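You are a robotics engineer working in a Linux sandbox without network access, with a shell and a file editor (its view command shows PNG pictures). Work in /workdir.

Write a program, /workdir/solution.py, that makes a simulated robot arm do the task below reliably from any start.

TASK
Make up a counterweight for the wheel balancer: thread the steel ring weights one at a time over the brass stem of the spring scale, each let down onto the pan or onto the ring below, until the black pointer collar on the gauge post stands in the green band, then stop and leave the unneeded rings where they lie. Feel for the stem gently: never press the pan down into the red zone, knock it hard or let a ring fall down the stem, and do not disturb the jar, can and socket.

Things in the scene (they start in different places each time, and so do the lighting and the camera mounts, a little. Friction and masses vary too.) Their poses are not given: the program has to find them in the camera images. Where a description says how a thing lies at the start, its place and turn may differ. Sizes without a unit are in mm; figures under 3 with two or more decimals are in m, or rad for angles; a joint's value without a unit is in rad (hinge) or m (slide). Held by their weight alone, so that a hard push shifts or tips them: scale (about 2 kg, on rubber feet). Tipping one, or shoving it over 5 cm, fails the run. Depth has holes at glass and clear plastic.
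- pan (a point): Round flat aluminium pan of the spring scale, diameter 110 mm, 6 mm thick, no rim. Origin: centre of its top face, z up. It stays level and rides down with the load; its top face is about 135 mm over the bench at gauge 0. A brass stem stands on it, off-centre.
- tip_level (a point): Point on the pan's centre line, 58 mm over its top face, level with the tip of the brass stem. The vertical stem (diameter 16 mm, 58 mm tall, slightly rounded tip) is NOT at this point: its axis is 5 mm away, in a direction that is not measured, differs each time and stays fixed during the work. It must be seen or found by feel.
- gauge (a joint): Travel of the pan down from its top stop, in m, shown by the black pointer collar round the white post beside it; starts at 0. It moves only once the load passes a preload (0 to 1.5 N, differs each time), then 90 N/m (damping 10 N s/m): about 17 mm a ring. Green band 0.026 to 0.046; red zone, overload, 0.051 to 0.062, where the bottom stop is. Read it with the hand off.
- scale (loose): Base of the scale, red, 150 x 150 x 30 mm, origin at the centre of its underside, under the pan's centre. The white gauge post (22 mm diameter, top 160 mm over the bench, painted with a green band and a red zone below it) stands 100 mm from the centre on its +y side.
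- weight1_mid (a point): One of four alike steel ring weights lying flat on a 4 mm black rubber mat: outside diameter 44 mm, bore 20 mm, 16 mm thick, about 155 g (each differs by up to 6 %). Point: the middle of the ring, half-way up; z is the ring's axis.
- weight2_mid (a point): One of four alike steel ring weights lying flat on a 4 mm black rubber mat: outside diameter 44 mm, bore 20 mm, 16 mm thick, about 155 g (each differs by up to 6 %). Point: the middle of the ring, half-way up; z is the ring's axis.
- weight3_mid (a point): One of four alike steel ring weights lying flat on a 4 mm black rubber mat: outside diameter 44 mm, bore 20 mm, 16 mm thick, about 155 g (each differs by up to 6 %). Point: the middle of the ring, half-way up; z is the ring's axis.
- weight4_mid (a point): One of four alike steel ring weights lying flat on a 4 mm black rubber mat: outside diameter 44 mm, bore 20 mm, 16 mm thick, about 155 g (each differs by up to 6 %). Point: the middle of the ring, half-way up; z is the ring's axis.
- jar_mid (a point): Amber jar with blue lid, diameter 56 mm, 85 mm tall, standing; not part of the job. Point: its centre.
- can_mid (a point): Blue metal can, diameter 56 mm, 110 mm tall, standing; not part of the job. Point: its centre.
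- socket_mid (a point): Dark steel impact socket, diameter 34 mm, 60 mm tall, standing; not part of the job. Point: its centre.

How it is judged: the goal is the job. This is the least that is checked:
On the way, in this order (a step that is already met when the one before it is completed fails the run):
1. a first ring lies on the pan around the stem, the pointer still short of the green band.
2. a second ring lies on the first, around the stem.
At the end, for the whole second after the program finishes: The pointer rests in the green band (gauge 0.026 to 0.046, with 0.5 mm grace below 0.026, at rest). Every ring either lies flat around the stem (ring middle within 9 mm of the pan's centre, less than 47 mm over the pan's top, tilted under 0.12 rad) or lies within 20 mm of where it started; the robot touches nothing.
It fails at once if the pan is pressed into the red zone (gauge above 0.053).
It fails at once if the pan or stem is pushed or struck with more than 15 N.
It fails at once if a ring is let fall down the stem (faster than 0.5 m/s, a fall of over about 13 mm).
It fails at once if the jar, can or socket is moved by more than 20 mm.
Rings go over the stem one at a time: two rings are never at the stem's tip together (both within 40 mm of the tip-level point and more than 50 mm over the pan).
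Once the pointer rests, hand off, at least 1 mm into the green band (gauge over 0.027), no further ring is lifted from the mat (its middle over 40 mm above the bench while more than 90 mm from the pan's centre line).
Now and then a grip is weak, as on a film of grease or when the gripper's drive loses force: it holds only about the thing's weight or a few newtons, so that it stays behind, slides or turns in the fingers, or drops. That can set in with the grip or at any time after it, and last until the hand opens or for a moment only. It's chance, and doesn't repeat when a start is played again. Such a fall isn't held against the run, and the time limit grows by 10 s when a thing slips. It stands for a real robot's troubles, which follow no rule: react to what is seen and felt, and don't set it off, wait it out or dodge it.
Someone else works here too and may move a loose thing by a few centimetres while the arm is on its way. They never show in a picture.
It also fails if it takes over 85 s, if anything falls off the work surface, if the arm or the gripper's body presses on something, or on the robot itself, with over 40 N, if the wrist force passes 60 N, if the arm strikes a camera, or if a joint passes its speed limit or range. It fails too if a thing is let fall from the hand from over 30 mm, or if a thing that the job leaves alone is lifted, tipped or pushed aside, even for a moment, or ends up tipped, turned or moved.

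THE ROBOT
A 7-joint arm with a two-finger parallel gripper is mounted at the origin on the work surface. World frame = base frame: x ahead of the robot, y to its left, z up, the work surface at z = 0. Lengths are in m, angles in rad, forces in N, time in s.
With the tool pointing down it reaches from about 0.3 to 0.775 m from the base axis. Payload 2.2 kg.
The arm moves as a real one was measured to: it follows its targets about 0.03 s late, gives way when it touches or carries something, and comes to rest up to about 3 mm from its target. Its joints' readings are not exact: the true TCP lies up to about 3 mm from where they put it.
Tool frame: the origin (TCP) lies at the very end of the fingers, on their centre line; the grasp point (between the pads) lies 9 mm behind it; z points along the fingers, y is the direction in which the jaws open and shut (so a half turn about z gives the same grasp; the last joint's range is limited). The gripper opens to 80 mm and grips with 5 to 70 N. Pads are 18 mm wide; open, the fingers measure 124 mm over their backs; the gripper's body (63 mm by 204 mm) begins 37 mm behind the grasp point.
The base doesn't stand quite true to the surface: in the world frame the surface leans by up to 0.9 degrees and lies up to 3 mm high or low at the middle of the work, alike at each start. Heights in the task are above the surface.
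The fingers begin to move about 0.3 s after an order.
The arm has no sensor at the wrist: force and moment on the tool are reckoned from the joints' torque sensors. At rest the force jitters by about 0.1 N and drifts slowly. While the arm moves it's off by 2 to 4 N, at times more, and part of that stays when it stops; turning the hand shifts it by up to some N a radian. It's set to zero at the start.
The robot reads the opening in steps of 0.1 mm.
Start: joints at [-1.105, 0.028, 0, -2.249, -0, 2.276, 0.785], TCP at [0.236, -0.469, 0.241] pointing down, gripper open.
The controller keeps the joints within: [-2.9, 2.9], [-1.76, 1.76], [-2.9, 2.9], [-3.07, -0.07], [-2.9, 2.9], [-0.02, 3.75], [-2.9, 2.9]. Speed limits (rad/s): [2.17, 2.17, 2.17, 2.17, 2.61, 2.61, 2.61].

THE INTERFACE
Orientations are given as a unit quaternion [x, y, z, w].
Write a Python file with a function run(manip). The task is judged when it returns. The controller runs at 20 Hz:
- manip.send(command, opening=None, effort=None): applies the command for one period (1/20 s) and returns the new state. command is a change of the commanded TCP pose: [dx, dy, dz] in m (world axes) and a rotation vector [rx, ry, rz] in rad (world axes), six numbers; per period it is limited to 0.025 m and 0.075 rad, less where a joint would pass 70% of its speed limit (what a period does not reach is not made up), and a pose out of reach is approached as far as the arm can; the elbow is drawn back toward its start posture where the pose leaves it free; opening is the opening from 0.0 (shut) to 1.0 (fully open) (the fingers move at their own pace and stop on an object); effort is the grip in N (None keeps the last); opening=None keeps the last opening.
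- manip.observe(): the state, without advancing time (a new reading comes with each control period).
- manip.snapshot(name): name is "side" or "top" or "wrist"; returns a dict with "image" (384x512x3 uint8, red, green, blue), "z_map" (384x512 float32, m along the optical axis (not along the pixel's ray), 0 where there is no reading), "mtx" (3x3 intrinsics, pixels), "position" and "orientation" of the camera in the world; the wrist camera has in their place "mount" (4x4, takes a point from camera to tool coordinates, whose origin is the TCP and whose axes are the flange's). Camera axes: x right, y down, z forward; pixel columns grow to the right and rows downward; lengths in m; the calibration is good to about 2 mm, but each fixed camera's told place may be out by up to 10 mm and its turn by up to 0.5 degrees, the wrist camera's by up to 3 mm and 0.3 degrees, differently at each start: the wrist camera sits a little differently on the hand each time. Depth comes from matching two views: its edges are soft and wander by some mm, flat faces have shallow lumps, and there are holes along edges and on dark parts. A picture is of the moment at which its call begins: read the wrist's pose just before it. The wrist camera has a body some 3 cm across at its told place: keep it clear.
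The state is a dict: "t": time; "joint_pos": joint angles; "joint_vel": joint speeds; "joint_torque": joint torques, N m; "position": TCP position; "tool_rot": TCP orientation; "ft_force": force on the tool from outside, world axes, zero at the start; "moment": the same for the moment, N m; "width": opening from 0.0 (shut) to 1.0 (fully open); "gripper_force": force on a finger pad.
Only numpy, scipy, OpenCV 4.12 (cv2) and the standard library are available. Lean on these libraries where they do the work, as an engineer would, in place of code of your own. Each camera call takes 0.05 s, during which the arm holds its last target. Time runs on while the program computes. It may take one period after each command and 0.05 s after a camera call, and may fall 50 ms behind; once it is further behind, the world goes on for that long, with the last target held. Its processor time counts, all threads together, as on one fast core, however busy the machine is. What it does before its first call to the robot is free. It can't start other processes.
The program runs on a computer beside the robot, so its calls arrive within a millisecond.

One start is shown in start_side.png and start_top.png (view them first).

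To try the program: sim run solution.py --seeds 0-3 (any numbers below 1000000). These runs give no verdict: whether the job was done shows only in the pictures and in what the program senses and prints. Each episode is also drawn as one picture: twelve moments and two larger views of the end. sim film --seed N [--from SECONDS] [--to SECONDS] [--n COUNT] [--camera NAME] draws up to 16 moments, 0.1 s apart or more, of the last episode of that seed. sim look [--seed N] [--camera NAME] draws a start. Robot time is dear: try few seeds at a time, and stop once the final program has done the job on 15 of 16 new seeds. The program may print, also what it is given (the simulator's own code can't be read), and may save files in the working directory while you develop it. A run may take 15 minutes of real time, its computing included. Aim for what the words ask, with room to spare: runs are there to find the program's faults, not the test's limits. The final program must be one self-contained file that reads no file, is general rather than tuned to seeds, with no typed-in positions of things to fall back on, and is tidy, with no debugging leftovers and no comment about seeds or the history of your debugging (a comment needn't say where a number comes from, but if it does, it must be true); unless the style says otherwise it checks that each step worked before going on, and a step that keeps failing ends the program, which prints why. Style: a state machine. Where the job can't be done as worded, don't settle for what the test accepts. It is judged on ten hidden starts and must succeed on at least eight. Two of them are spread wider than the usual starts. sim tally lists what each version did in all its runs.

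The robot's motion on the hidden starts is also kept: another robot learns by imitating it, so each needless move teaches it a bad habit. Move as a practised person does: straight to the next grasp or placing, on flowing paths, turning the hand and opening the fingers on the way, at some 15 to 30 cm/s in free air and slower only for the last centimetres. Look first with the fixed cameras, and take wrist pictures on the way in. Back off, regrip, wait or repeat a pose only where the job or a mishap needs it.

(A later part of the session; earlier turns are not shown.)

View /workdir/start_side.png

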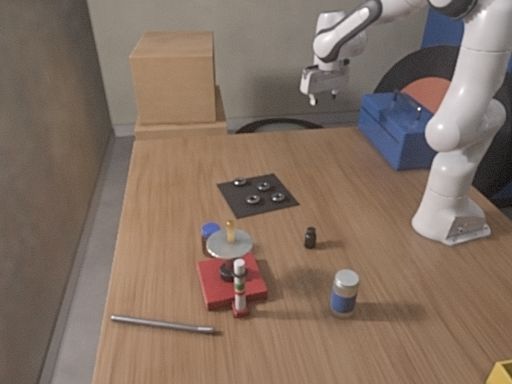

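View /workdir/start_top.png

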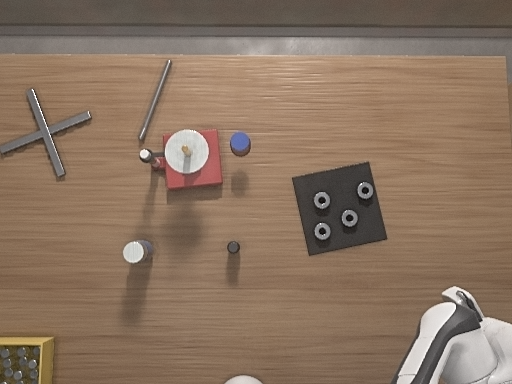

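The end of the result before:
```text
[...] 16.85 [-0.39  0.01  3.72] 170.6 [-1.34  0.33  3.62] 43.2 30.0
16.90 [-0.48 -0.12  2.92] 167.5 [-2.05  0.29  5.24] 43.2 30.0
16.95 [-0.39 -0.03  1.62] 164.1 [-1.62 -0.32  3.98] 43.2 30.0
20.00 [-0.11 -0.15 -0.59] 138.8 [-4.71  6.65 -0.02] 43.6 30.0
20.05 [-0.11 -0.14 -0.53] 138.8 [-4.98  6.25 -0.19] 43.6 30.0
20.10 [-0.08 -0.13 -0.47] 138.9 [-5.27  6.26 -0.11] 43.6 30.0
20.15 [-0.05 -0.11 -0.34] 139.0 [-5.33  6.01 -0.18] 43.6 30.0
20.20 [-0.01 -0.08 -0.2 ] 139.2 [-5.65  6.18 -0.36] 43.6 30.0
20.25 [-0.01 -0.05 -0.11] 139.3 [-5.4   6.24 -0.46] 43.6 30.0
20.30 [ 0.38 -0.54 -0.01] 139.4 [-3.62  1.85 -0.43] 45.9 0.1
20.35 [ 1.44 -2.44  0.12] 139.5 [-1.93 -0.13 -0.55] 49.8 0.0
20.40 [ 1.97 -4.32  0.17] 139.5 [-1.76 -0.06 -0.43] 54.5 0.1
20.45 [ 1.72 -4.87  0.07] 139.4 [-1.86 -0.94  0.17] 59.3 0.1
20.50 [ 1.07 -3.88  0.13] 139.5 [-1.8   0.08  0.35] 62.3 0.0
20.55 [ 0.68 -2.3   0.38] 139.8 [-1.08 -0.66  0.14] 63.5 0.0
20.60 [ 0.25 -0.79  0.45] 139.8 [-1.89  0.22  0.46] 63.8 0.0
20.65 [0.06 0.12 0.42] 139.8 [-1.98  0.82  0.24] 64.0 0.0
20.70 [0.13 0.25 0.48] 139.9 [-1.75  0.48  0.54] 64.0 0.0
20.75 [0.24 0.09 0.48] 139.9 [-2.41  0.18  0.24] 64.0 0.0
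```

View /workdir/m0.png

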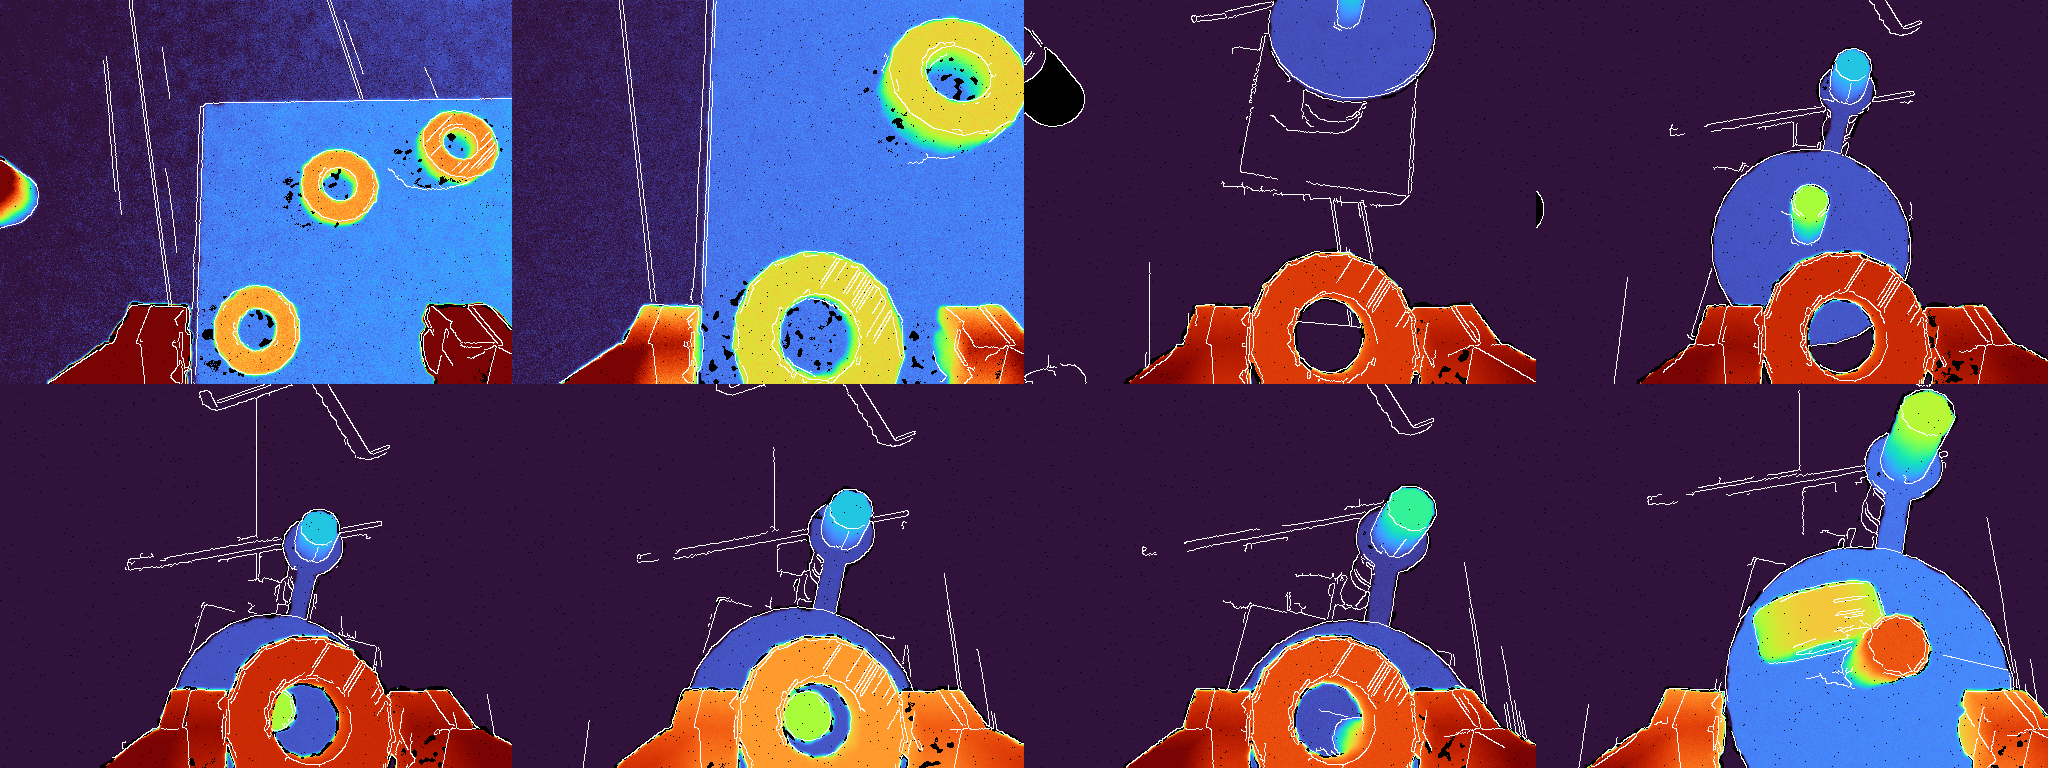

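```bash
cd /workdir; cat > v6.py <<'E'
import pickle,glob,cv2,numpy as np
np.set_printoptions(precision=2,suppress=True,linewidth=150)
D=[pickle.load(open(f,'rb'))['wrist'] for f in sorted(glob.glob('data/st*'))]
def cloud(s,Rm,p):
    z=s['z_map'];K=s['mtx'];v,u=np.mgrid[:384,:512]
    P=np.stack([(u-K[0,2])/K[0,0]*z,(v-K[1,2])/K[1,1]*z,z],-1)
    return P@Rm.T+p
ims=[];O=[]
for s in D:
    M=s['mount'];P=cloud(s,M[:3,:3],M[:3,3])[(s['z_map']>0)&(s['z_map']<.16)]*1e3
    row=[]
    for a,b in((1,2),(2,0),(1,0)):
        im=np.zeros((240,520 if a==1 else 240,3),'u1')
        u=((P[:,a]+(65 if a==1 else 45))*4).astype(int);v=(((-P[:,b]+15))*4).astype(int);k=(u>=0)&(u<im.shape[1])&(v>=0)&(v<240)
        im[60]=(0,0,200);im[:,[100,420] if a==1 else 180]=(0,0,200)
        im[v[k],u[k]]=255;row.append(im)
    ims.append(np.hstack(row))
    o=[]
    for sg in(-1,1):
        F=P[(P[:,1]*sg>30)&(P[:,2]>-16)]
        x=np.median(F[(F[:,1]*sg>44)&(F[:,1]*sg<49)&(F[:,2]>-12)&(F[:,2]<-4)&(F[:,0]>3),0]);G=F[abs(F[:,0]-x)<1]
        o+=[x,np.percentile(G[:,2],98),np.percentile(G[:,1]*sg,2)*sg,len(G)]
    O.append(o);print(np.array(o))
print(np.mean(O,0))
cv2.imwrite('m0.png',np.vstack(ims[:4]))
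E
python3 v6.py
```

View /workdir/m0.png

```text
[   7.28   -4.51  -41.88 1657.      7.64   -4.4    38.17 1217.  ]
[   8.81   -4.82  -39.89 1557.      8.72   -5.04   39.86  910.  ]
[   6.38   -3.88  -39.87 1731.      6.43   -4.12   40.28 1014.  ]
[   7.16   -4.93  -38.76 1596.      7.09   -4.68   41.02  818.  ]
[  10.94   -3.05  -39.25 1807.     10.64   -3.03   40.34  980.  ]
[   9.07   -2.06  -39.92 1989.      9.14   -1.64   40.   1225.  ]
[   8.34   -5.68  -39.31 1277.      8.45   -5.49   40.68  646.  ]
[   8.35   -4.36  -40.71 1520.      8.52   -4.16   39.08  926.  ]
[   8.29   -4.16  -39.95 1641.75    8.33   -4.07   39.93  967.  ]
```

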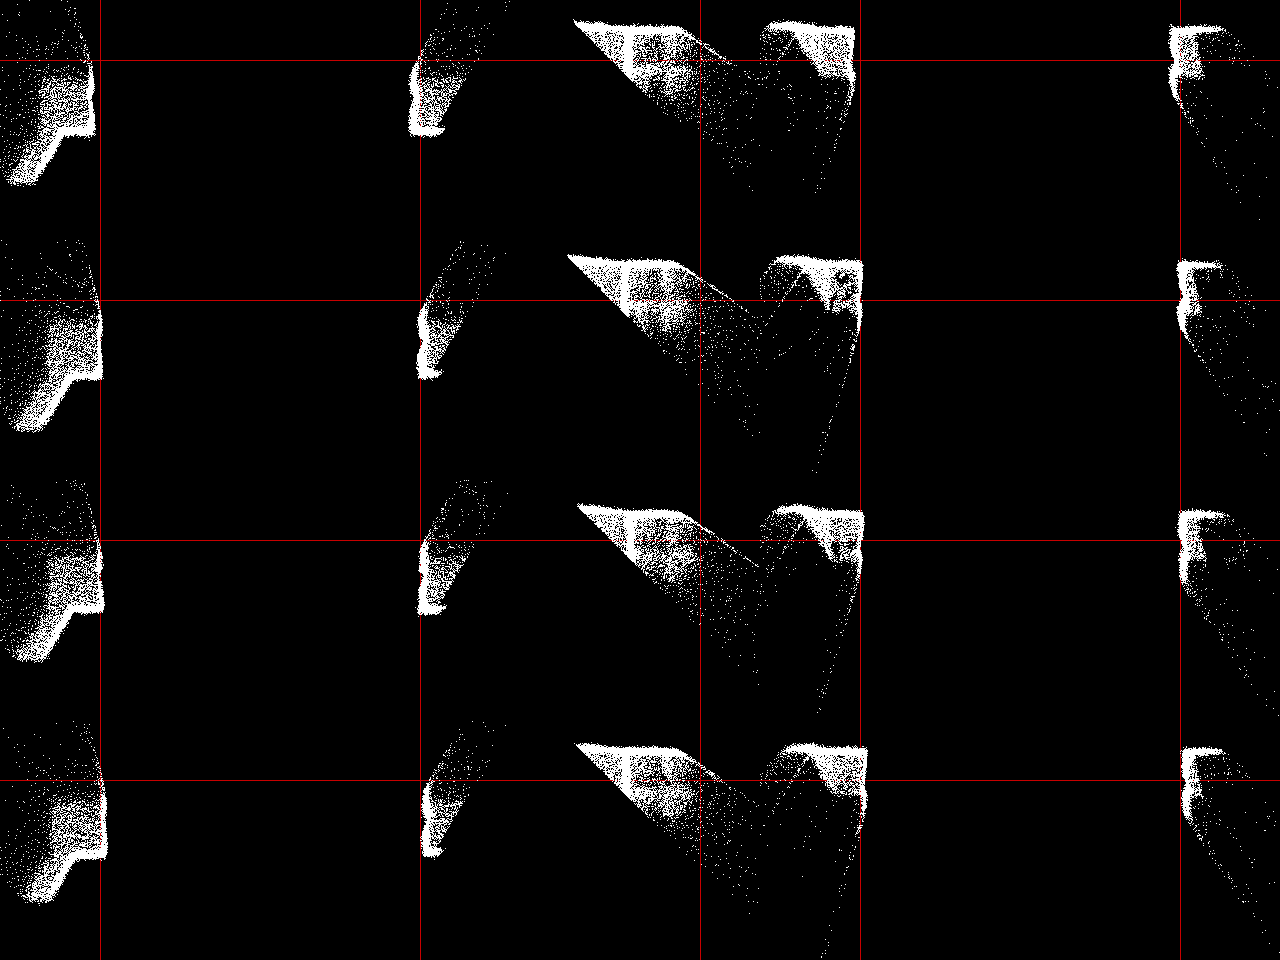

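```bash
cd /workdir; cat > solution.py <<'E'
"""Thread ring weights over the stem of a spring scale until it reads green.

The stem is taller than the fingers are long, so an upright hand would land on
its tip before the first ring reached the pan.  The hand therefore leans back
about the jaw axis.  That also puts the wrist camera straight over the ring, so
that ring, stem and pan are all measured in one and the same depth picture.

Positions are in the bench frame (the world frame, levelled on the bench).  A
hand pose is [x, y, z, heading, lean]: the grasp point, the direction in which
the fingers point seen from above, and their angle from the vertical.
"""
import cv2
import numpy as np
from scipy.interpolate import BSpline
from scipy.spatial.transform import Rotation

# The things, in m.
RING_R, BORE_R, RING_H, MAT_H = 0.022, 0.010, 0.016, 0.004
PAN_R, PAN_H, STEM_R, STEM_H = 0.055, 0.135, 0.008, 0.058
GAUGE_ENOUGH, GAUGE_TOP = 0.0264, 0.046
MOST_RINGS = 3

# The hand.
PERIOD = 0.05
STROKE = 0.080
PAD = 0.009                     # from the grasp point to the TCP
LEAN = np.radians(37)
OPEN = 0.058
SHUT = 0.034                    # under a ring's width, but never onto the stem
EMPTY = 0.039                   # narrower than this, the jaws hold no ring
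GRIP = 50.0
FIRST_HOLD = 0.003              # grasp point over the top of the first ring
LATER_HOLD = 0.0
PRESS = 0.003                   # how far the pan gives before a ring is let go

# Motion.
SPEED, ACCEL, TURN_RATE = 0.28, 0.7, 1.25
UP = np.array([0.0, 0.0, 1.0])


class GiveUp(Exception):
    """A step of the job cannot be done."""


def norm(vector):
    return float(np.linalg.norm(vector))


def apart(a, b):
    """Distance between two points, seen from above."""
    return float(np.hypot(a[0] - b[0], a[1] - b[1]))


def ahead(heading):
    return np.array([np.cos(heading), np.sin(heading), 0.0])


def hand_rotation(heading, lean):
    x = ahead(heading) * np.cos(lean) + UP * np.sin(lean)
    z = ahead(heading) * np.sin(lean) - UP * np.cos(lean)
    return np.column_stack([x, np.cross(z, x), z])


def levelling(normal):
    """The smallest rotation that turns a normal upright."""
    axis = np.cross(normal, UP)
    return Rotation.from_rotvec(axis * np.arccos(min(normal[2], 1.0)) / max(norm(axis), 1e-9)).as_matrix()


# ---------------------------------------------------------------- perception

class View:
    """A colour and depth picture together with its camera's pose."""

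    def __init__(self, shot, rot, origin):
        self.shot, self.rot, self.origin = shot, rot, origin
        self.depth = cv2.medianBlur(shot["z_map"], 3)

    def moved(self, rot, shift=0.0):
        return View(self.shot, rot @ self.rot, rot @ self.origin + shift)

    def rays(self, u, v):
        k = self.shot["mtx"]
        return np.stack([(u - k[0, 2]) / k[0, 0], (v - k[1, 2]) / k[1, 1], np.ones_like(u)], -1) @ self.rot.T

    def points(self, stride=2, near=0.0, far=np.inf):
        depth = self.depth[::stride, ::stride]
        v, u = np.nonzero((depth > near) & (depth < far))
        return self.origin + self.rays(u * float(stride), v * float(stride)) * depth[v, u, None]

    def project(self, points):
        k = self.shot["mtx"]
        local = (points - self.origin) @ self.rot
        z = np.maximum(local[..., 2], 1e-3)
        return local[..., 0] / z * k[0, 0] + k[0, 2], local[..., 1] / z * k[1, 1] + k[1, 2], z

    def surface(self, points):
        """What is seen along the rays through a 2-D array of points; NaN where nothing is."""
        u, v, z = self.project(points)
        seen = cv2.remap(self.depth, u.astype(np.float32), v.astype(np.float32), cv2.INTER_NEAREST)
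        return self.origin + (points - self.origin) * np.where(seen > 0, seen / z, np.nan)[..., None]

    def below(self, points):
        """How far under the points the seen surface lies; negative where they are hidden."""
        return points[..., 2] - self.surface(points)[..., 2]


def polar(centre, radii, count=72):
    """Level points around a centre, one row for each direction."""
    angles = np.arange(count) * 2 * np.pi / count
    spokes = np.column_stack([np.cos(angles), np.sin(angles), np.zeros(count)])
    return centre + spokes[:, None] * np.asarray(radii)[None, :, None]


def fit_plane(points, tolerance):
    """The plane most points lie on, as (a point, upward normal, share of the points)."""
    points = points[np.isfinite(points[:, 2])]
    if len(points) < 30:
        return None
    points = points[::len(points) // 3000 + 1]
    a, b, c = points[np.random.default_rng(0).integers(len(points), size=(3, 60))]
    normals = np.cross(b - a, c - a)
    size = np.linalg.norm(normals, axis=1)
    near = np.abs(points @ normals.T - (a * normals).sum(1)) < tolerance * size
    on = near[:, near.sum(0).argmax()]
    for _ in range(3):
        if on.sum() < 20:
            return None
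        middle = points[on].mean(0)
        normal = np.linalg.eigh(np.cov(points[on].T))[1][:, 0]
        on = np.abs((points - middle) @ normal) < tolerance
    return middle, normal * np.sign(normal[2]), on.mean()


def match_discs(view, around, outer, inner, search, band):
    """Rough centres of raised round faces at the height of a point, best first."""
    cell = min(outer / 10, 0.002)
    half, reach = int((outer + 0.008) / cell), int(search / cell)
    line = np.arange(-half - reach, half + reach + 1) * cell
    x, y = np.meshgrid(line, line)
    below = view.below(around + np.stack([x, y, 0 * x], -1))
    raised = (np.abs(below) <= band).astype(np.float32) - (below > band)
    r = np.hypot(x, y)[reach:-reach, reach:-reach]
    zones = [(1, (r < outer) & (r > inner)), (-1, (r > outer + 0.002) & (r < outer + 0.008))]
    if inner:
        zones.append((-1, r < 0.8 * inner))
    votes = np.array([cv2.matchTemplate(raised, np.float32(sign * zone / zone.sum()), cv2.TM_CCORR)
                      for sign, zone in zones])
    score = np.where(votes.min(0) > (0.3 if inner else 0.03), votes.mean(0), 0).astype(np.float32)
    found = []
    while score.max() > (0.45 if inner else 0.05) and len(found) < 5:
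        col, row = cv2.minMaxLoc(score)[3]
        found.append(around + np.array([col - reach, row - reach, 0]) * cell)
        cv2.circle(score, (col, row), int(1.5 * outer / cell), 0, -1)
    return found


def fit_rim(view, centre, outer, inner=0.0, step=0.002):
    """Centre of a level round face from where the depth falls away; also the share of its rim seen."""
    offsets = np.arange(-0.0036, 0.0041, 0.0002)
    index = np.arange(len(offsets))
    for _ in range(2):
        rows, values = [], []
        for radius, sign in [(outer, 1), (inner, -1)][:2 if inner else 1]:
            below = view.below(polar(centre, radius + sign * offsets))
            first_off = (below > step).argmax(1)
            before = index < first_off[:, None]
            last_on = np.where(before & (np.abs(below) <= step), index, -99).max(1)
            hidden = (before & (index > last_on[:, None]) & (below < -step)).any(1)
            good = (first_off - last_on < 14) & ~hidden
            spokes = polar(np.zeros(3), [1.0])[good, 0, :2]
            rows.append(np.column_stack([spokes, np.full(good.sum(), sign)]))
            values.append(sign * (offsets[first_off[good]] + offsets[last_on[good]]) / 2)
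        rows, values = np.vstack(rows), np.concatenate(values)
        if len(values) < 10:
            return centre, 0.0
        # The third unknown is how much the soft depth edge swells the face.
        weight = np.ones(len(values))
        for _ in range(4):
            fit = np.linalg.solve((rows.T * weight) @ rows + np.diag([1e-3, 1e-3, 1.5]), (rows.T * weight) @ values)
            misfit = rows @ fit - values
            weight = 1 / (1 + (misfit / 0.0006) ** 2)
        centre = centre + [fit[0], fit[1], 0.0]
    return centre, np.sum(np.abs(misfit) < 0.0012) / (144 if inner else 72)


def fit_ring(view, rough, spread):
    """Centre and normal of a ring's upper face, or None."""
    face = view.surface(polar(rough, np.linspace(0.012, 0.020, 9))).reshape(-1, 3)
    plane = fit_plane(face[np.abs(face[:, 2] - rough[2]) < spread], 0.0007)
    if plane is None or plane[1][2] < 0.5:
        return None
    rot = levelling(plane[1])
    flat = view.moved(rot)
    near = match_discs(flat, np.r_[(rot @ rough)[:2], (rot @ plane[0])[2]], RING_R, BORE_R, 0.012, 0.003)
    if not near:
        return None
    centre, seen = fit_rim(flat, near[0], RING_R, BORE_R)
    return (rot.T @ centre, plane[1]) if seen > 0.3 else None


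def fit_pan(view, guess):
    """Centre of the pan's top face and the share of its rim seen, or None."""
    points = view.points(3)
    height = points[np.linalg.norm(points[:, :2] - guess[:2], axis=1) < PAN_R + 0.015, 2] - guess[2]
    counts, edges = np.histogram(height, np.arange(-0.040, 0.0091, 0.001))
    if counts.max() < 25:
        return None
    level = np.r_[guess[:2], guess[2] + edges[np.convolve(counts, [1, 1, 1], "same").argmax()] + 0.0005]
    near = match_discs(view, level, PAN_R, 0.0, 0.06, 0.003)
    if not near:
        return None
    centre, seen = fit_rim(view, near[0], PAN_R)
    face = view.surface(polar(centre, np.linspace(0.032, 0.051, 12)))[..., 2]
    face = face[np.abs(face - centre[2]) < 0.0025]
    if seen < 0.17 or len(face) < 40:
        return None
    return np.r_[centre[:2], np.median(face)], seen


def fit_tip(view, pan):
    """Centre of the stem's tip if most of its rim shows, or None."""
    near = match_discs(view, pan + UP * STEM_H, STEM_R, 0.0, 0.009, 0.003)
    if not near:
        return None
    centre, seen = fit_rim(view, near[0], STEM_R, step=0.003)
    return centre if seen > 0.75 and apart(centre, pan) < 0.008 else None


def stack_height(view, foot):
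    """How many rings lie flat around the stem's foot, or None if that is unclear."""
    for count in range(MOST_RINGS + 1):
        below = view.below(polar(foot + UP * RING_H * count, np.linspace(0.014, 0.018, 5)))
        if np.mean(np.abs(below) < 0.002) > 0.45 and np.mean(below > 0.002) < 0.1:
            return count
    return None


def mount_error(shot):
    """How far the wrist camera sits from its told place, judged by the open fingers."""
    mount = shot["mount"]
    points = View(shot, mount[:3, :3], mount[:3, 3]).points(1, far=0.16)
    marks = []
    for side in (-1, 1):
        x, y, z = points[(points[:, 1] * side > 0.030) & (points[:, 2] > -0.016)].T
        patch = (np.abs(y * side - 0.0465) < 0.0025) & (np.abs(z + 0.008) < 0.004) & (x > 0.003)
        if patch.sum() < 20:
            return np.zeros(3)
        front = np.median(x[patch])
        face = np.abs(x - front) < 0.001
        marks.append([front, side * np.percentile(side * y[face], 2), np.percentile(z[face], 98)])
    # Where a true camera sees the fingertips' front face, their middle and that face's end.
    return np.clip(np.array([0.0085, 0.0, -0.004]) - np.mean(marks, 0), -0.004, 0.004)


def top_view(manip):
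    """The top camera's picture, levelled on the bench that it shows."""
    shot = manip.snapshot("top")
    view = View(shot, Rotation.from_quat(shot["orientation"]).as_matrix(), np.asarray(shot["position"]))
    points = view.points(4)
    middle, normal, _ = fit_plane(points[np.abs(points[:, 2]) < 0.04], 0.006)
    rot = levelling(normal)
    return view.moved(rot, middle * [1, 1, 0] - rot @ middle)


def rings_from_top(view):
    """Upper faces of the rings the top camera shows: raised steel-grey annuli."""
    image = view.shot["image"].astype(np.float32)
    steel = 2 * image[..., 2] - image[..., 0]
    scale = view.shot["mtx"][0, 0] / view.origin[2]
    half = int(RING_R * scale) + 3
    r = np.hypot(*np.mgrid[-half:half + 1, -half:half + 1]) / scale
    template = cv2.GaussianBlur(np.float32((r > BORE_R) & (r < RING_R)), (0, 0), 0.7)
    score = cv2.matchTemplate(steel, template, cv2.TM_CCOEFF_NORMED)
    rings = []
    for _ in range(12):
        _, best, _, (col, row) = cv2.minMaxLoc(score)
        if best < 0.55:
            break
        cv2.circle(score, (col, row), half, 0, -1)
        ray = view.rays(np.array(col + half, float), np.array(row + half, float))
        centre = view.origin + ray * (RING_H - view.origin[2]) / ray[2]
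        heights = view.surface(polar(centre, [0.014, 0.017]))[..., 2]
        height = np.median(np.nan_to_num(heights))
        if 0.008 < height < 0.055 and 0.25 < norm(centre[:2]) < 0.85:
            height = height if height > 0.03 else RING_H + MAT_H
            rings.append(view.origin + ray * (height - view.origin[2]) / ray[2])
    return rings


def pan_from_top(view):
    """The widest round face at the pan's height that has red beside it."""
    v, u = np.mgrid[:view.depth.shape[0], :view.depth.shape[1]].astype(float)
    points = view.origin + view.rays(u, v) * view.depth[..., None]
    image = view.shot["image"].astype(np.float32)
    red = np.float32((image[..., 0] > 1.6 * image[..., 1]) & (np.abs(points[..., 2] - 0.03) < 0.015))
    high = np.uint8((np.abs(points[..., 2] - PAN_H - 0.02) < 0.04) & (cv2.blur(red, (81, 81)) > 0.02))
    width = cv2.distanceTransform(cv2.morphologyEx(high, cv2.MORPH_CLOSE, np.ones((5, 5))), cv2.DIST_L2, 5)
    if width.max() * (view.origin[2] - PAN_H) / view.shot["mtx"][0, 0] < 0.6 * PAN_R:
        raise GiveUp("the top camera shows no scale")
    col, row = cv2.minMaxLoc(width)[3]
    ray = view.rays(np.array(col, float), np.array(row, float))
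    return view.origin + ray * (PAN_H - view.origin[2]) / ray[2]


# ------------------------------------------------------------------ planning

def box(xs, ys, zs, gap):
    axes = [np.linspace(lo, hi, int((hi - lo) / gap) + 2) for lo, hi in (xs, ys, zs)]
    grid = np.stack(np.meshgrid(*axes), -1).reshape(-1, 3)
    return grid[(grid[:, 0] == xs[0]) | (grid[:, 2] == zs[1])]


# The downward faces of the leaning hand, about the grasp point, in tool axes.
HAND = np.vstack([
    *(box((-0.009, 0.009), sorted((side * OPEN / 2, side * (OPEN / 2 + thick))), zs, 0.008)
      for side in (-1, 1) for thick, zs in ((0.011, (-0.009, 0.009)), (0.020, (-0.037, -0.016)))),
    box((-0.032, 0.032), (-0.102, 0.102), (-0.130, -0.037), 0.016),     # gripper body
    box((-0.048, 0.048), (-0.048, 0.048), (-0.170, -0.130), 0.024),     # flange
    box((-0.060, 0.060), (-0.140, 0.060), (-0.270, -0.170), 0.030),     # wrist
    box((0.050, 0.090), (-0.035, 0.005), (-0.105, -0.063), 0.020)])     # camera


class Obstacles:
    """Height map of what stands on the bench."""

    CELL, CORNER, SHAPE = 0.004, np.array([-0.2, -0.9]), (325, 450)

    def __init__(self, view):
        self.heights = np.zeros(self.SHAPE, np.float32)
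        points = view.points(1)
        points = points[(points[:, 2] > 0.028) & (points[:, 2] < 0.21)]
        np.maximum.at(self.heights, self.cells(points), points[:, 2])
        self.heights = cv2.morphologyEx(self.heights, cv2.MORPH_CLOSE, np.ones((3, 3)))

    def cells(self, points):
        index = np.rint((points[..., :2] - self.CORNER) / self.CELL).astype(int)
        return np.clip(index[..., 0], 0, self.SHAPE[0] - 1), np.clip(index[..., 1], 0, self.SHAPE[1] - 1)

    def grown(self, margin, discs):
        """The map with (top centre, radius) discs added and everything widened by a margin."""
        heights = self.heights.copy()
        for centre, radius in discs:
            row, col = self.cells(centre)
            disc = cv2.circle(np.zeros_like(heights), (int(col), int(row)), round(radius / self.CELL), centre[2], -1)
            heights = np.maximum(heights, disc)
        size = 2 * round(margin / self.CELL) + 1
        return cv2.dilate(heights, cv2.getStructuringElement(cv2.MORPH_ELLIPSE, (size, size)))

    def hits(self, heights, pose, headroom=0.0):
        """How many points of the hand would be inside something."""
        points = pose[:3] + HAND @ hand_rotation(*pose[3:]).T
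        tops = heights[self.cells(points)]
        return int(np.sum((tops > 0) & (points[:, 2] < tops + headroom)))


def headings_at(point):
    """The best, lowest and highest heading there.  Leaning towards the base makes the
    arm singular and leaning away from it shortens its reach, so the hand leans sideways."""
    radius, bearing = norm(point[:2]), np.arctan2(point[1], point[0])
    radii = (0.35, 0.50, 0.62, 0.70, 0.78)
    table = ((110, 95, 82, 68, 52), (85, 70, 50, 35, 30), (170, 170, 130, 100, 70))
    return [bearing + np.radians(np.interp(radius, radii, row)) for row in table]


class Path:
    """A smooth curve of hand poses shaped by via points; the hand turns over a part of it."""

    def __init__(self, start, vias, heading, lean, turn=(0.0, 1.0)):
        control = np.vstack([start[:3], *vias])
        degree = min(2, len(control) - 1)
        knots = np.r_[[0] * degree, np.linspace(0, 1, len(control) - degree + 1), [1] * degree]
        fine = BSpline(knots, control, degree)(np.linspace(0, 1, 600))
        arc = np.r_[0, np.cumsum(np.linalg.norm(np.diff(fine, axis=0), axis=1) + 1e-9)]
        self.length = arc[-1]
        self.arc = np.linspace(0, self.length, 240)
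        part = np.clip((self.arc / self.length - turn[0]) / (turn[1] - turn[0]), 0, 1)
        turned = np.cumsum(np.clip(np.minimum(part, 1 - part) / 0.2, 0, 1))
        turned /= turned[-1]
        # The hand leans only once it has turned most of the way.
        self.poses = np.column_stack([*(np.interp(self.arc, arc, column) for column in fine.T),
                                      start[3] + (heading - start[3]) * turned,
                                      start[4] + (lean - start[4]) * turned ** 2])

    def at(self, distance):
        return np.array([np.interp(distance, self.arc, column) for column in self.poses.T])

    def speeds(self, slow):
        """Speed limit along the path; slow holds (from, to, speed), by the distance left."""
        step = self.arc[1]
        slope = np.gradient(self.poses, step, axis=0)
        bend = np.linalg.norm(np.gradient(slope[:, :3], step, axis=0), axis=1)
        limit = np.minimum(np.sqrt(ACCEL / (bend + 1e-6)), TURN_RATE / (np.hypot(slope[:, 3], slope[:, 4]) + 1e-6))
        limit = np.minimum(limit, SPEED)
        left = self.length - self.arc
        for begin, end, speed in slow:
            limit = np.where((left <= begin) & (left >= end), np.minimum(limit, speed), limit)
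        limit[-1] = 0.0
        for i in range(len(limit) - 2, -1, -1):
            limit[i] = min(limit[i], np.sqrt(limit[i + 1] ** 2 + 2 * 0.7 * ACCEL * step))
        return limit


# -------------------------------------------------------------------- motion

class Arm:
    """The robot in the bench frame, with integral action against its sag and stiction."""

    GAIN, LAG = 0.2, 0.04

    def __init__(self, manip):
        self.manip = manip
        self.state = manip.observe()
        self.opening = STROKE
        self.level, self.lift, self.mount_shift = np.eye(3), np.zeros(3), np.zeros(3)
        view = self.look()
        self.mount_shift = mount_error(view.shot)
        points = view.points(4, near=0.2) + self.rot @ self.mount_shift
        middle, normal, _ = fit_plane(points, 0.0015)
        if normal[2] > np.cos(np.radians(1.5)):
            self.level = levelling(normal)
        self.lift = -UP * (self.level @ middle)[2]
        self.pose = np.r_[self.point, np.arctan2(self.rot[1, 0], self.rot[0, 0]), 0.0]
        self.bias = np.zeros(6)
        self.sent = self.point + PAD * self.rot[:, 2], self.rot

    @property
    def rot(self):
        return self.level @ Rotation.from_quat(self.state["tool_rot"]).as_matrix()

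    @property
    def point(self):
        return self.level @ self.state["position"] + self.lift - PAD * self.rot[:, 2]

    @property
    def width(self):
        return self.state["width"] * STROKE

    @property
    def force(self):
        return np.asarray(self.state["ft_force"])

    def look(self):
        """A wrist picture; the state stays that of the picture's moment."""
        self.state = self.manip.observe()
        shot = self.manip.snapshot("wrist")
        mount = shot["mount"]
        return View(shot, self.rot @ mount[:3, :3],
                    self.point + self.rot @ (mount[:3, 3] + self.mount_shift + PAD * UP))

    def send(self, pose, rate=np.zeros(5), lead=0.0, correct=True):
        """Command a pose for one period; rate is its change per second."""
        self.pose = pose
        target = pose + rate * lead
        rot = Rotation.from_rotvec(self.bias[3:]).as_matrix() @ hand_rotation(*target[3:])
        tcp = target[:3] + self.bias[:3] + PAD * rot[:, 2]
        turn = Rotation.from_matrix(rot @ self.sent[1].T).as_rotvec()
        command = np.r_[(tcp - self.sent[0]) @ self.level, turn @ self.level]
        self.sent = tcp, rot
        self.state = self.manip.send(command, self.opening / STROKE, GRIP)
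        if correct:
            due = pose - rate * self.LAG
            twist = Rotation.from_matrix(hand_rotation(*due[3:]) @ self.rot.T).as_rotvec()
            self.bias += self.GAIN * np.r_[due[:3] - self.point, twist]

    def hold_until(self, done, seconds):
        for _ in range(round(seconds / PERIOD)):
            if done():
                return True
            self.send(self.pose, correct=False)
        return done()


class Move:
    """Runs the hand along a path, which is shifted smoothly by aim as the pictures come in."""

    def __init__(self, arm, path, slow=()):
        self.arm, self.path = arm, path
        self.limit = path.speeds(slow)
        self.travelled = self.speed = 0.0
        self.aim, self.shift, self.drift = np.zeros(5), np.zeros(5), np.zeros(5)
        self.periods, self.since_look = 1, 99

    @property
    def left(self):
        return self.path.length - self.travelled

    @property
    def done(self):
        return self.left < 1e-5 and norm((self.aim - self.shift)[:3]) < 0.0004

    def aim_at(self, pose):
        self.aim = pose - self.path.poses[-1]

    def off_line(self):
        """How far, seen from above, the hand is from the end of the path."""
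        return apart(self.arm.point, self.path.poses[-1] + self.aim)

    def advance(self, stop_at):
        room = max(self.left - stop_at, 0.0)
        limit = np.interp(self.travelled + self.speed * PERIOD / 2, self.path.arc, self.limit)
        limit = min(max(limit, 0.008), np.sqrt(1.2 * ACCEL * room), room / PERIOD)
        self.speed = float(np.clip(limit, self.speed - 2.5 * ACCEL * PERIOD, self.speed + ACCEL * PERIOD))
        self.travelled = min(self.travelled + self.speed * PERIOD, self.path.length)
        most = np.array([0.12, 0.12, 0.12, 0.8, 0.5])
        self.drift += 0.6 * (np.clip(6.0 * (self.aim - self.shift), -most, most) - self.drift)
        self.shift += self.drift * PERIOD
        return self.path.at(self.travelled) + self.shift

    def step(self, look_every=0, stop_at=0.0):
        """One period, then a wrist picture if one is due.  The arm gets no order while a
        picture is taken, so that period's travel is shared between the steps around it."""
        pose = self.arm.pose
        for _ in range(self.periods):
            before, pose = pose, self.advance(stop_at)
        self.since_look += self.periods
        look = 0 < look_every <= self.since_look
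        self.arm.send(pose, (pose - before) / PERIOD, lead=PERIOD / 2 if look else 0.0)
        self.periods = 2 if look else 1
        if not look:
            return None
        self.since_look = 0
        return self.arm.look()

    def finish(self):
        while not self.done:
            self.step()

    def brake(self):
        self.aim = self.shift.copy()
        while self.speed > 0:
            self.step(stop_at=self.path.length)


# ------------------------------------------------------------------- the job

class Job:
    """The state machine: each state is a method that returns the next one."""

    def __init__(self, manip):
        self.manip = manip
        self.arm = Arm(manip)
        self.obstacles = None
        self.spares = []            # upper faces of the rings that lie where they started
        self.strays = []            # and of those that have been dropped or put down
        self.ring = None            # the ring in work, where it was picked up
        self.held = None            # its upper face's centre and normal in tool axes
        self.pan = None             # the pan's top face, at rest
        self.stem = np.zeros(3)     # the stem's foot, from the pan's centre
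        self.stem_sights = []
        self.empty_heights = []     # of the pan before any ring is on it
        self.placed = 0
        self.move = None
        self.mishaps = {}

    def run(self):
        state = self.survey
        while state:
            self.say(state.__name__)
            state = state()

    def say(self, text):
        print(f"{self.arm.state['t']:5.1f} s  {text}")

    def mishap(self, what, allowed=3):
        self.say(what)
        self.mishaps[what] = self.mishaps.get(what, 0) + 1
        if self.mishaps[what] > allowed:
            raise GiveUp(f"{what}, {allowed + 1} times")

    # Planning helpers.

    def hold_height(self):
        return LATER_HOLD if self.placed else FIRST_HOLD

    def discs(self, without=None):
        foot = self.pan + self.stem
        return [(self.pan, PAN_R), (foot + UP * STEM_H, STEM_R),
                *((ring, RING_R) for ring in self.spares + self.strays if ring is not without)]

    def best_grasp(self, ring, heading=None):
        """(cost, pose) of the grasp with most room, near the arm's best heading or a given one."""
        best, lowest, highest = headings_at(ring)
        best = best if heading is None else heading
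        maps = [(price, self.obstacles.grown(margin, self.discs(ring)))
                for margin, price in ((0.0, 20.0), (0.004, 3.0), (0.012, 1.0), (0.024, 0.4))]
        options = []
        for turned in np.r_[best, np.arange(lowest, highest, 0.13)]:
            pose = np.r_[ring + UP * self.hold_height(), turned, LEAN]
            cost = sum(price for price, heights in maps if self.obstacles.hits(heights, pose, 0.004))
            options.append((cost + abs(turned - best), pose))
        return min(options, key=lambda option: option[0])

    def clearest(self, paths):
        """The first of the paths that keeps clear between its ends, else the one that does best."""
        heights = self.obstacles.grown(0.028, self.discs())
        tried = []
        for path in paths:
            first, last = path.poses[0], path.poses[-1]
            between = [pose for pose in path.poses[::8] if min(apart(pose, first), apart(pose, last)) > 0.02]
            tried.append((sum(self.obstacles.hits(heights, pose, 0.012) for pose in between), path))
            if not tried[-1][0]:
                break
        return min(tried, key=lambda option: option[0])[1]

    def go(self, *vias, heading=None, lean=LEAN, slow=()):
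        pose = self.arm.pose
        return Move(self.arm, Path(pose, vias, pose[3] if heading is None else heading, lean), slow)

    def level_lean(self):
        """The lean at which the held ring is level."""
        normal = self.held[1]
        return np.arctan2(-normal[2], normal[0]) * -1 + np.pi / 2

    def seat_pose(self, heading):
        """The hand pose that has the held ring on the stack, the pan giving a little."""
        lean = self.level_lean()
        face = self.pan + self.stem + UP * (RING_H * (self.placed + 1) - PRESS)
        return np.r_[face - hand_rotation(heading, lean) @ self.held[0], heading, lean]

    # Perception helpers.

    def track_rings(self, view):
        """Update the rings from a wrist picture; True if the one in work was measured."""
        found = match_discs(view, self.ring, RING_R, BORE_R, 0.15, 0.008)
        known = [self.ring, *self.spares, *self.strays]
        pairs = sorted((apart(a, b), i, j) for i, a in enumerate(known) for j, b in enumerate(found))
        matched = {}
        for distance, i, j in pairs:
            if distance < 0.06 and i not in matched and j not in matched.values():
                matched[i] = j
                known[i][:2] = found[j][:2]
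        fit = fit_ring(view, self.ring, 0.012) if 0 in matched else None
        if fit:
            self.ring[:] = fit[0]
        return fit is not None

    def track_held(self, view):
        """Measure the ring in the hand; False if it has turned too far to be threaded."""
        arm = self.arm
        fit = fit_ring(view, arm.point + arm.rot @ self.held[0], 0.02)
        if fit is None:
            return False
        self.held = (fit[0] - arm.point) @ arm.rot, fit[1] @ arm.rot
        return abs(self.level_lean() - LEAN) < np.radians(9)

    def track_scale(self, view):
        """Update the scale's place from a wrist picture; returns the pan's present height."""
        fit = fit_pan(view, self.pan)
        if fit is None:
            return None
        pan, rim_seen = fit
        moved = apart(pan, self.pan) > 0.003
        self.pan[:2] = pan[:2] if moved or rim_seen > 0.5 else (pan[:2] + self.pan[:2]) / 2
        if moved:
            del self.stem_sights[:-1]
        tip = fit_tip(view, pan)
        if tip is not None:
            self.stem_sights.append((tip - self.pan) * [1, 1, 0])
            self.stem = np.mean(self.stem_sights[-2:], 0)
        return pan[2]

    # The states.

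    def survey(self):
        view = top_view(self.manip)
        self.pan = pan_from_top(view)
        self.spares = [ring for ring in rings_from_top(view) if ring[2] < 0.03]
        self.obstacles = Obstacles(view)
        if len(self.spares) < 2:
            raise GiveUp("the top camera shows too few rings")
        return self.reach

    def reach(self):
        """Choose a ring and bring the open fingers down around it, watching it on the way."""
        arm = self.arm
        pool = self.strays or self.spares
        if not pool:
            raise GiveUp("no ring is left")
        grasps = [self.best_grasp(ring) for ring in pool]
        choice = int(np.argmin([cost + 2 * apart(pose, self.pan) for cost, pose in grasps]))
        cost, grasp = grasps[choice]
        if cost >= 20:
            raise GiveUp("there is no room to grasp a ring")
        self.ring, goal = pool.pop(choice), grasp[:3]
        if apart(arm.pose, goal) < 0.06:
            over = np.r_[goal[:2], max(arm.pose[2], goal[2] + 0.05)]
            path = Path(arm.pose, [over, goal + UP * 0.03, goal], *grasp[3:], turn=(0, 0.5))
        else:
            path = self.clearest(Path(arm.pose, [goal + UP * height, goal + UP * 0.04, goal], *grasp[3:], turn=(0, 0.8))
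                                 for height in (0.14, 0.18, 0.22, 0.26, 0.32))
        move = Move(arm, path, slow=[(0.11, 0, 0.17), (0.02, 0, 0.07)])
        arm.opening = OPEN
        gate, seen_at, misses, force = 0.026, np.inf, 0, arm.force
        planned = self.ring.copy()
        while not move.done:
            ready = move.left < gate - 0.001 or (seen_at < 0.075 and move.off_line() < 0.003)
            view = move.step(4 if 0.008 < move.left < 0.15 else 0, 0.0 if ready else gate)
            if move.left > gate:
                force = arm.force
            elif arm.force[2] - force[2] > 12:
                return self.retry_grasp("the fingers landed on something")
            if view and self.track_rings(view):
                seen_at, misses = move.left, 0
                if move.left < gate - 0.001 and apart(self.ring, grasp) > 0.005:
                    return self.retry_grasp("the ring moved under the hand")
                if apart(self.ring, planned) > 0.008:
                    planned, grasp = self.ring.copy(), self.best_grasp(self.ring, grasp[3])[1]
                grasp = np.r_[self.ring + UP * self.hold_height(), grasp[3:]]
                move.aim_at(grasp)
            elif view and move.left < 0.06:
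                seen_at, misses = np.inf, misses + 1
                if misses > 2:
                    return self.retry_grasp("the ring is not where it was seen")
            if move.left < 0.008:
                arm.opening = SHUT          # the fingers take a moment to start
        return self.grasp

    def retry_grasp(self, why):
        self.mishap(why)
        return self.search

    def grasp(self):
        arm = self.arm
        arm.hold_until(lambda: arm.state["gripper_force"] > 0.6 * GRIP or arm.width < EMPTY, 0.9)
        if not EMPTY < arm.width < 2 * RING_R + 0.003:
            return self.retry_grasp("the fingers did not close on the ring")
        self.held = (self.ring - arm.point) @ arm.rot, UP @ arm.rot
        return self.carry

    def carry(self):
        """Lift the ring, check how it sits, and set off for the stem."""
        arm = self.arm
        start, heading = arm.pose[:3], headings_at(self.pan)[0]
        seat = self.seat_pose(heading)
        entry = seat[:3] + UP * self.stem_travel()
        over = entry + UP * 0.034
        bearing = np.arctan2(over[1] - start[1], over[0] - start[0])
        before = over - 0.08 * ahead(np.clip(bearing, heading - 0.5, heading + 0.5)) + UP * 0.004
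        path = self.clearest(Path(arm.pose, [start + UP * rise, before, over, entry + UP * 0.008, seat[:3]],
                                  *seat[3:], turn=(0.05, 0.65)) for rise in (0.08, 0.12, 0.16, 0.20, 0.25, 0.30))
        self.move = self.threading_move(path)
        checked = False
        while self.move.left > self.stem_travel() + 0.17 or not checked:
            view = self.move.step(1 if self.move.travelled > 0.02 and not checked else 0)
            if arm.width < EMPTY:
                return self.lost
            if view:
                checked = True
                if not self.track_held(view):
                    return self.put_back
        return self.thread

    def stem_travel(self):
        """How far the ring goes down from the stem's tip to its seat."""
        return STEM_H - RING_H * self.placed + PRESS

    def threading_move(self, path):
        tip = self.stem_travel()
        return Move(self.arm, path, slow=[(tip + 0.12, 0, 0.17), (tip + 0.025, 0, 0.08),
                                          (tip + 0.004, tip - 0.004, 0.035), (0.008, 0, 0.035)])

    def thread(self):
        """Line the bore up with the stem and let the ring down until the pan gives under it."""
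        arm, move = self.arm, self.move
        tip, heading = self.stem_travel(), move.path.poses[-1, 3]
        gate, seen_at, misses, blind, force = tip + 0.006, np.inf, 0, 0, arm.force
        waited = 0
        while True:
            entered = move.left < gate - 0.001
            ready = entered or (seen_at < gate + 0.02 and self.stem_sights and move.off_line() < 0.0008)
            view = move.step(4 if move.left > gate else 3, 0.0 if ready else gate)
            waited += not ready and move.speed == 0
            if arm.width < EMPTY:
                return self.lost
            if not entered:
                force = arm.force
            if norm(arm.force - force) > 10 or waited > 30:
                return self.back_off
            if not view:
                continue
            misses = 0 if self.track_held(view) else misses + 1
            if misses > 1 or (misses and entered):
                return self.back_off if entered and misses == 1 and move.left > 0.01 else self.put_back
            height = self.track_scale(view)
            if height is None:
                seen_at, blind = np.inf, blind + 1
                if entered and blind > 1:
                    return self.back_off
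                continue
            seen_at, blind = move.left, 0
            if not entered:
                self.pan[2] = height
                if not self.placed:
                    self.empty_heights.append(height)
            sunk = self.pan[2] - height
            face = arm.point + arm.rot @ self.held[0]
            gap = face[2] - height - RING_H * (self.placed + 1)
            if entered and gap > 0.005 and (sunk > 0.003 or apart(face, self.pan + self.stem) > 0.004):
                return self.back_off
            if entered and sunk > 0.001 and gap <= 0.005:
                move.brake()
                return self.release
            seat = self.seat_pose(heading)
            if move.left < tip - 0.004:
                seat[[0, 1, 4]] = (move.path.poses[-1] + move.aim)[[0, 1, 4]]
            move.aim_at(seat)
            if move.done:
                waited += 8

    def back_off(self):
        """The ring has not gone over the stem: lift it clear, look again and come back."""
        self.mishap("the ring did not go down the stem", allowed=4)
        arm = self.arm
        heading = arm.pose[3]
        clear = np.r_[arm.pose[:2], self.seat_pose(heading)[2] + self.stem_travel() + 0.03]
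        self.go(clear, clear - 0.045 * ahead(heading) + UP * 0.01, lean=arm.pose[4],
                slow=[(1, 0, 0.12)]).finish()
        if arm.width < EMPTY:
            return self.lost
        view = arm.look()
        if not self.track_held(view):
            return self.put_back
        self.track_scale(view)
        seat = self.seat_pose(heading)
        entry = seat[:3] + UP * self.stem_travel()
        self.move = self.threading_move(Path(arm.pose, [entry + UP * 0.034, entry + UP * 0.008, seat[:3]],
                                             *seat[3:], turn=(0, 0.3)))
        return self.thread

    def release(self):
        self.let_go()
        self.ring = None
        return self.read

    def let_go(self):
        arm = self.arm
        arm.opening = OPEN
        if not arm.hold_until(lambda: arm.width > 2 * RING_R + 0.004, 1.5):
            raise GiveUp("the fingers do not open")

    def read(self):
        """Draw back, count the rings on the stem and read the gauge from the pan's height."""
        arm = self.arm
        vantage = self.pan + self.stem + UP * (STEM_H + 0.03) - 0.05 * ahead(arm.pose[3])
        self.go(np.r_[arm.pose[:2], max(arm.pose[2], (arm.pose[2] + vantage[2]) / 2)], vantage).finish()
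        heights = []
        for _ in range(12):
            view = arm.look()
            height = self.track_scale(view)
            if height is not None:
                heights.append(height)
                if len(heights) > 1 and abs(heights[-1] - heights[-2]) < 0.00015:
                    break
            arm.send(arm.pose)
        else:
            raise GiveUp("the pan cannot be seen at rest")
        self.pan[2] = np.mean(heights[-2:])
        count = stack_height(view, self.pan + self.stem)
        if count != self.placed + 1:
            self.say("the ring is not on the stack")
            return self.search
        self.placed = count
        gauge = np.median(self.empty_heights or [PAN_H]) - self.pan[2]
        self.say(f"{count} on the stem, gauge {gauge * 1000:.2f} mm")
        if gauge < GAUGE_ENOUGH and count < MOST_RINGS:
            return self.reach
        if not GAUGE_ENOUGH <= gauge <= GAUGE_TOP:
            raise GiveUp("the pointer is outside the green band")
        return None

    def lost(self):
        """The ring has left the fingers."""
        self.mishap("the ring slipped from the fingers")
        self.arm.opening = OPEN
        self.move.brake()
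        self.let_go()
        return self.read if apart(self.arm.pose, self.pan) < 0.04 else self.search

    def put_back(self):
        """The ring has turned in the fingers: lay it down where it came from."""
        self.mishap("the ring turned in the fingers")
        arm = self.arm
        self.move.brake()
        heading = self.best_grasp(self.ring)[1][3]
        lean = np.clip(self.level_lean(), 0.1, LEAN + 0.15)
        rot = hand_rotation(heading, lean)
        sag = RING_R * norm((rot @ self.held[1])[:2])
        goal = self.ring + UP * (sag + 0.001) - rot @ self.held[0]
        vias = [goal + UP * 0.03, goal]
        if apart(arm.pose, goal) > 0.03:
            top = arm.pose[2] + 0.03
            if apart(arm.pose, self.pan) < 0.1:
                top = max(top, self.pan[2] + STEM_H + 0.07)
            vias = [np.r_[arm.pose[:2], top], np.r_[goal[:2], top], *vias]
        self.move = Move(arm, Path(arm.pose, vias, heading, lean, turn=(0.1, 0.8)), slow=[(0.02, 0, 0.05)])
        force = arm.force
        while not self.move.done:
            self.move.step()
            if arm.width < EMPTY:
                return self.lost
            if self.move.left > 0.02:
                force = arm.force
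            elif arm.force[2] - force[2] > 8:
                break
        self.let_go()
        return self.search

    def search(self):
        """Find the ring in work again: under the hand first, then from the top camera."""
        arm = self.arm
        arm.opening = OPEN
        pose = arm.pose
        if pose[2] < 0.12:
            rise = np.r_[pose[:2], 0.12]
            self.go(rise, rise - 0.03 * ahead(pose[3]) + UP * 0.01).finish()
        for attempt in range(3):
            if attempt == 2:
                self.stand_aside()
            self.strays = self.unknown(self.rings_under_hand()) or self.unknown(rings_from_top(top_view(self.manip)))
            if self.strays:
                return self.reach
            arm.hold_until(lambda: False, 0.5)
        raise GiveUp("the ring cannot be found lying flat")

    def rings_under_hand(self):
        view = self.arm.look()
        rings = []
        for height in np.arange(RING_H + 0.002, self.arm.pose[2] - 0.01, 0.008):
            around = np.r_[(self.arm.pose[:3] + 0.08 * ahead(self.arm.pose[3]))[:2], height]
            for rough in match_discs(view, around, RING_R, BORE_R, 0.18, 0.007):
                fit = None if any(norm(rough - ring) < 0.02 for ring in rings) else fit_ring(view, rough, 0.012)
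                if fit:
                    rings.append(fit[0])
        return rings

    def unknown(self, rings):
        return [ring for ring in rings if all(apart(ring, spare) > 0.025 for spare in self.spares)]

    def stand_aside(self):
        """Swing the arm out of the top camera's view of where it is now."""
        pose = self.arm.pose
        bearing = np.arctan2(pose[1], pose[0])
        aside = 0.48 * ahead(min(bearing - 0.7, -0.9)) + UP * 0.28
        self.go(np.r_[pose[:2], 0.28], aside, heading=headings_at(aside)[0]).finish()


def run(manip):
    try:
        Job(manip).run()
        print("done: the pointer rests in the green band")
    except GiveUp as reason:
        print(f"gave up: {reason}")
E
cat > t1.py <<'E'
import pickle,glob,os,time,numpy as np,solution as S
from scipy.spatial.transform import Rotation as R
np.set_printoptions(precision=2,suppress=True,linewidth=170)
class M:
    def __init__(s,d): s.d=d
    def observe(s): return s.d['s']
    def snapshot(s,n): return s.d[n]
for f in sorted(glob.glob('data/st*')):
    m=M(pickle.load(open(f,'rb')));t=time.process_time();j=S.Job(m);t1=time.process_time();j.survey();t2=time.process_time()
    g=[j.best_grasp(r) for r in j.spares];t3=time.process_time()
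    print(j.arm.mount_shift*1e3,j.arm.level[2]*1e3,j.arm.lift[2],j.pan*1e3,len(j.spares),np.array([(c,np.degrees(p[3])) for c,p in g]).ravel(),np.array([t1-t,t2-t1,t3-t2]))
log,fr=pickle.load(open(max(glob.glob('data/p2*'),key=os.path.getmtime),'rb'))
a=S.Arm(M({'s':fr[0]['s'],'wrist':fr[0]}))
pan=np.array([.657,.18,.135]);ring=np.array([.56,-.13,.02])
for i,d in enumerate(fr):
    if d['n']!='wrist' or i<2: continue
    a.manip=M({'s':d['s'],'wrist':d});v=a.look();t=time.process_time()
    if i<7:
        c=S.match_discs(v,ring,S.RING_R,S.BORE_R,.15,.008);print(d['tag'],[(np.r_[S.fit_ring(v,x,.012)]*1e3 if S.fit_ring(v,x,.012) else None) for x in c],time.process_time()-t)
    else:
        h=S.fit_ring(v,a.point,.02);p=S.fit_pan(v,pan);tip=p and S.fit_tip(v,p[0])
        print(d['tag'],h and np.r_[(h[0]-a.point)@a.rot*1e3,h[1]],p and np.r_[p[0]*1e3,p[1]],None if tip is None else tip*1e3,'%.3f'%(time.process_time()-t))
        if p:pan[:2]=p[0][:2]
E
python3 t1.py
```

```text
[1.   1.79 0.19] [-11.42   0.72 999.93] 0.009148810890877912 [635.43 301.92 135.  ] 4 [ 4.4  46.94  0.   59.76  1.17 92.93  0.84 32.23] [0.01 0.07 0.16]
[-0.3  -0.06  0.57] [-12.2    0.18 999.93] 0.008450448331646506 [616.24 123.07 135.  ] 4 [ 0.52 93.75  0.   55.1   0.4  37.7   1.01 87.01] [0.03 0.15 0.14]
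[ 2.06 -0.38 -0.18] [ -8.63   3.9  999.96] 0.009724729844389605 [667.85 180.37 135.  ] 4 [ 0.   47.84  0.   73.6   0.4  74.93  0.18 52.73] [0.02 0.14 0.14]
[ 1.33 -1.24  0.32] [-14.26  -0.23 999.9 ] 0.00909535545070184 [498.58 264.29 135.  ] 4 [  0.34 116.26   0.    73.97   0.    80.83   0.4   87.39] [0.03 0.15 0.16]
[-2.32 -0.66 -1.05] [-10.47   2.74 999.94] 0.009105287467693674 [547.52 293.91 135.  ] 4 [ 0.   48.07  0.   67.11  0.   55.29  0.   61.06] [0.02 0.15 0.15]
[-0.61 -0.08 -2.33] [-11.26   0.7  999.94] 0.009501072564258792 [573.75 280.8  135.  ] 4 [  0.08 101.49   0.4   85.34   0.    70.61   0.    83.61] [0.03 0.15 0.16]
[ 0.04 -0.77  1.53] [-11.76   0.42 999.93] 0.008485451316764835 [470.79  95.47 135.  ] 4 [ 0.   73.69  0.18 46.28  0.   83.45  0.4  69.3 ] [0.03 0.11 0.1 ]
[0.03 0.72 0.32] [ -8.65  -0.09 999.96] 0.008541463140614406 [562.4  283.93 135.  ] 4 [ 0.   41.63  0.   58.91  0.   60.85  0.39 27.41] [0.02 0.11 0.1 ]
moving [array([ 548.08, -135.61,   20.64,   -0.52,   13.04,  999.91])] 0.04538685900000017
ring [array([ 610.26,  -66.78,   21.86,    0.42,   -1.68, 1000.  ]), array([ 548.68, -132.65,   21.85,    0.18,    0.05, 1000.  ]), array([686.01, -56.8 ,  21.81,   1.7 ,  -3.43, 999.99])] 0.07965719999999976
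ring [array([609.79, -66.47,  21.96,   3.42,  -2.85, 999.99]), array([ 548.42, -132.24,   21.94,    1.97,   -1.22, 1000.  ])] 0.05055553700000015
at [array([ 548.29, -132.11,   22.12,    0.39,   -0.4 , 1000.  ]), array([ 609.78,  -66.15,   22.08,    0.91,   -1.07, 1000.  ])] 0.01366985399999976
closed [array([609.87, -66.22,  22.15,  -1.23,  -3.94, 999.99]), array([ 548.92, -132.24,   22.18,    0.21,   -1.09, 1000.  ])] 0.017999089999999995
lifted [ 2.33 -0.4   0.88  0.   -0.    1.  ] None None 0.006
moving [ 2.32 -0.46  0.89 -0.   -0.    1.  ] [656.4  177.83 138.18   0.53] None 0.012
behind [ 2.33 -0.34  0.94  0.   -0.    1.  ] [656.01 179.27 139.18   0.71] [653.53 183.06 197.18] 0.013
over [ 2.29 -0.28  0.94  0.   -0.    1.  ] [656.61 177.29 139.38   0.26] None 0.013
over2 [ 2.25 -0.4   0.9   0.   -0.    1.  ] [655.56 177.92 139.53   0.36] [653.07 184.18 197.53] 0.013
over3 [ 2.27 -0.43  0.88 -0.    0.    1.  ] None None 0.010
down12 [ 2.31 -0.45  0.89 -0.   -0.    1.  ] [672.17 169.14 134.62   0.29] None 0.012
down4 [ 2.31 -0.37  0.9   0.    0.    1.  ] [672.21 168.81 126.24   0.31] None 0.012
down-10 [ 2.26 -0.46  0.85 -0.    0.01  1.  ] None None 0.010
down-25 [ 2.37 -0.46  0.9  -0.    0.01  1.  ] [671.62 169.15  99.56   0.29] None 0.011
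down-35 None [672.08 169.21  99.55   0.29] None 0.010
down-41 None [669.04 165.83 104.42   0.33] None 0.010
down-45 None [669.05 165.57 123.86   0.35] None 0.011
open None [668.48 165.6  127.78   0.35] None 0.011
off None [669.22 166.93 130.96   0.51] [666.05 171.28 188.96] 0.009
off2 None [669.46 166.81 130.8    0.93] [666.47 170.61 188.8 ] 0.009
```

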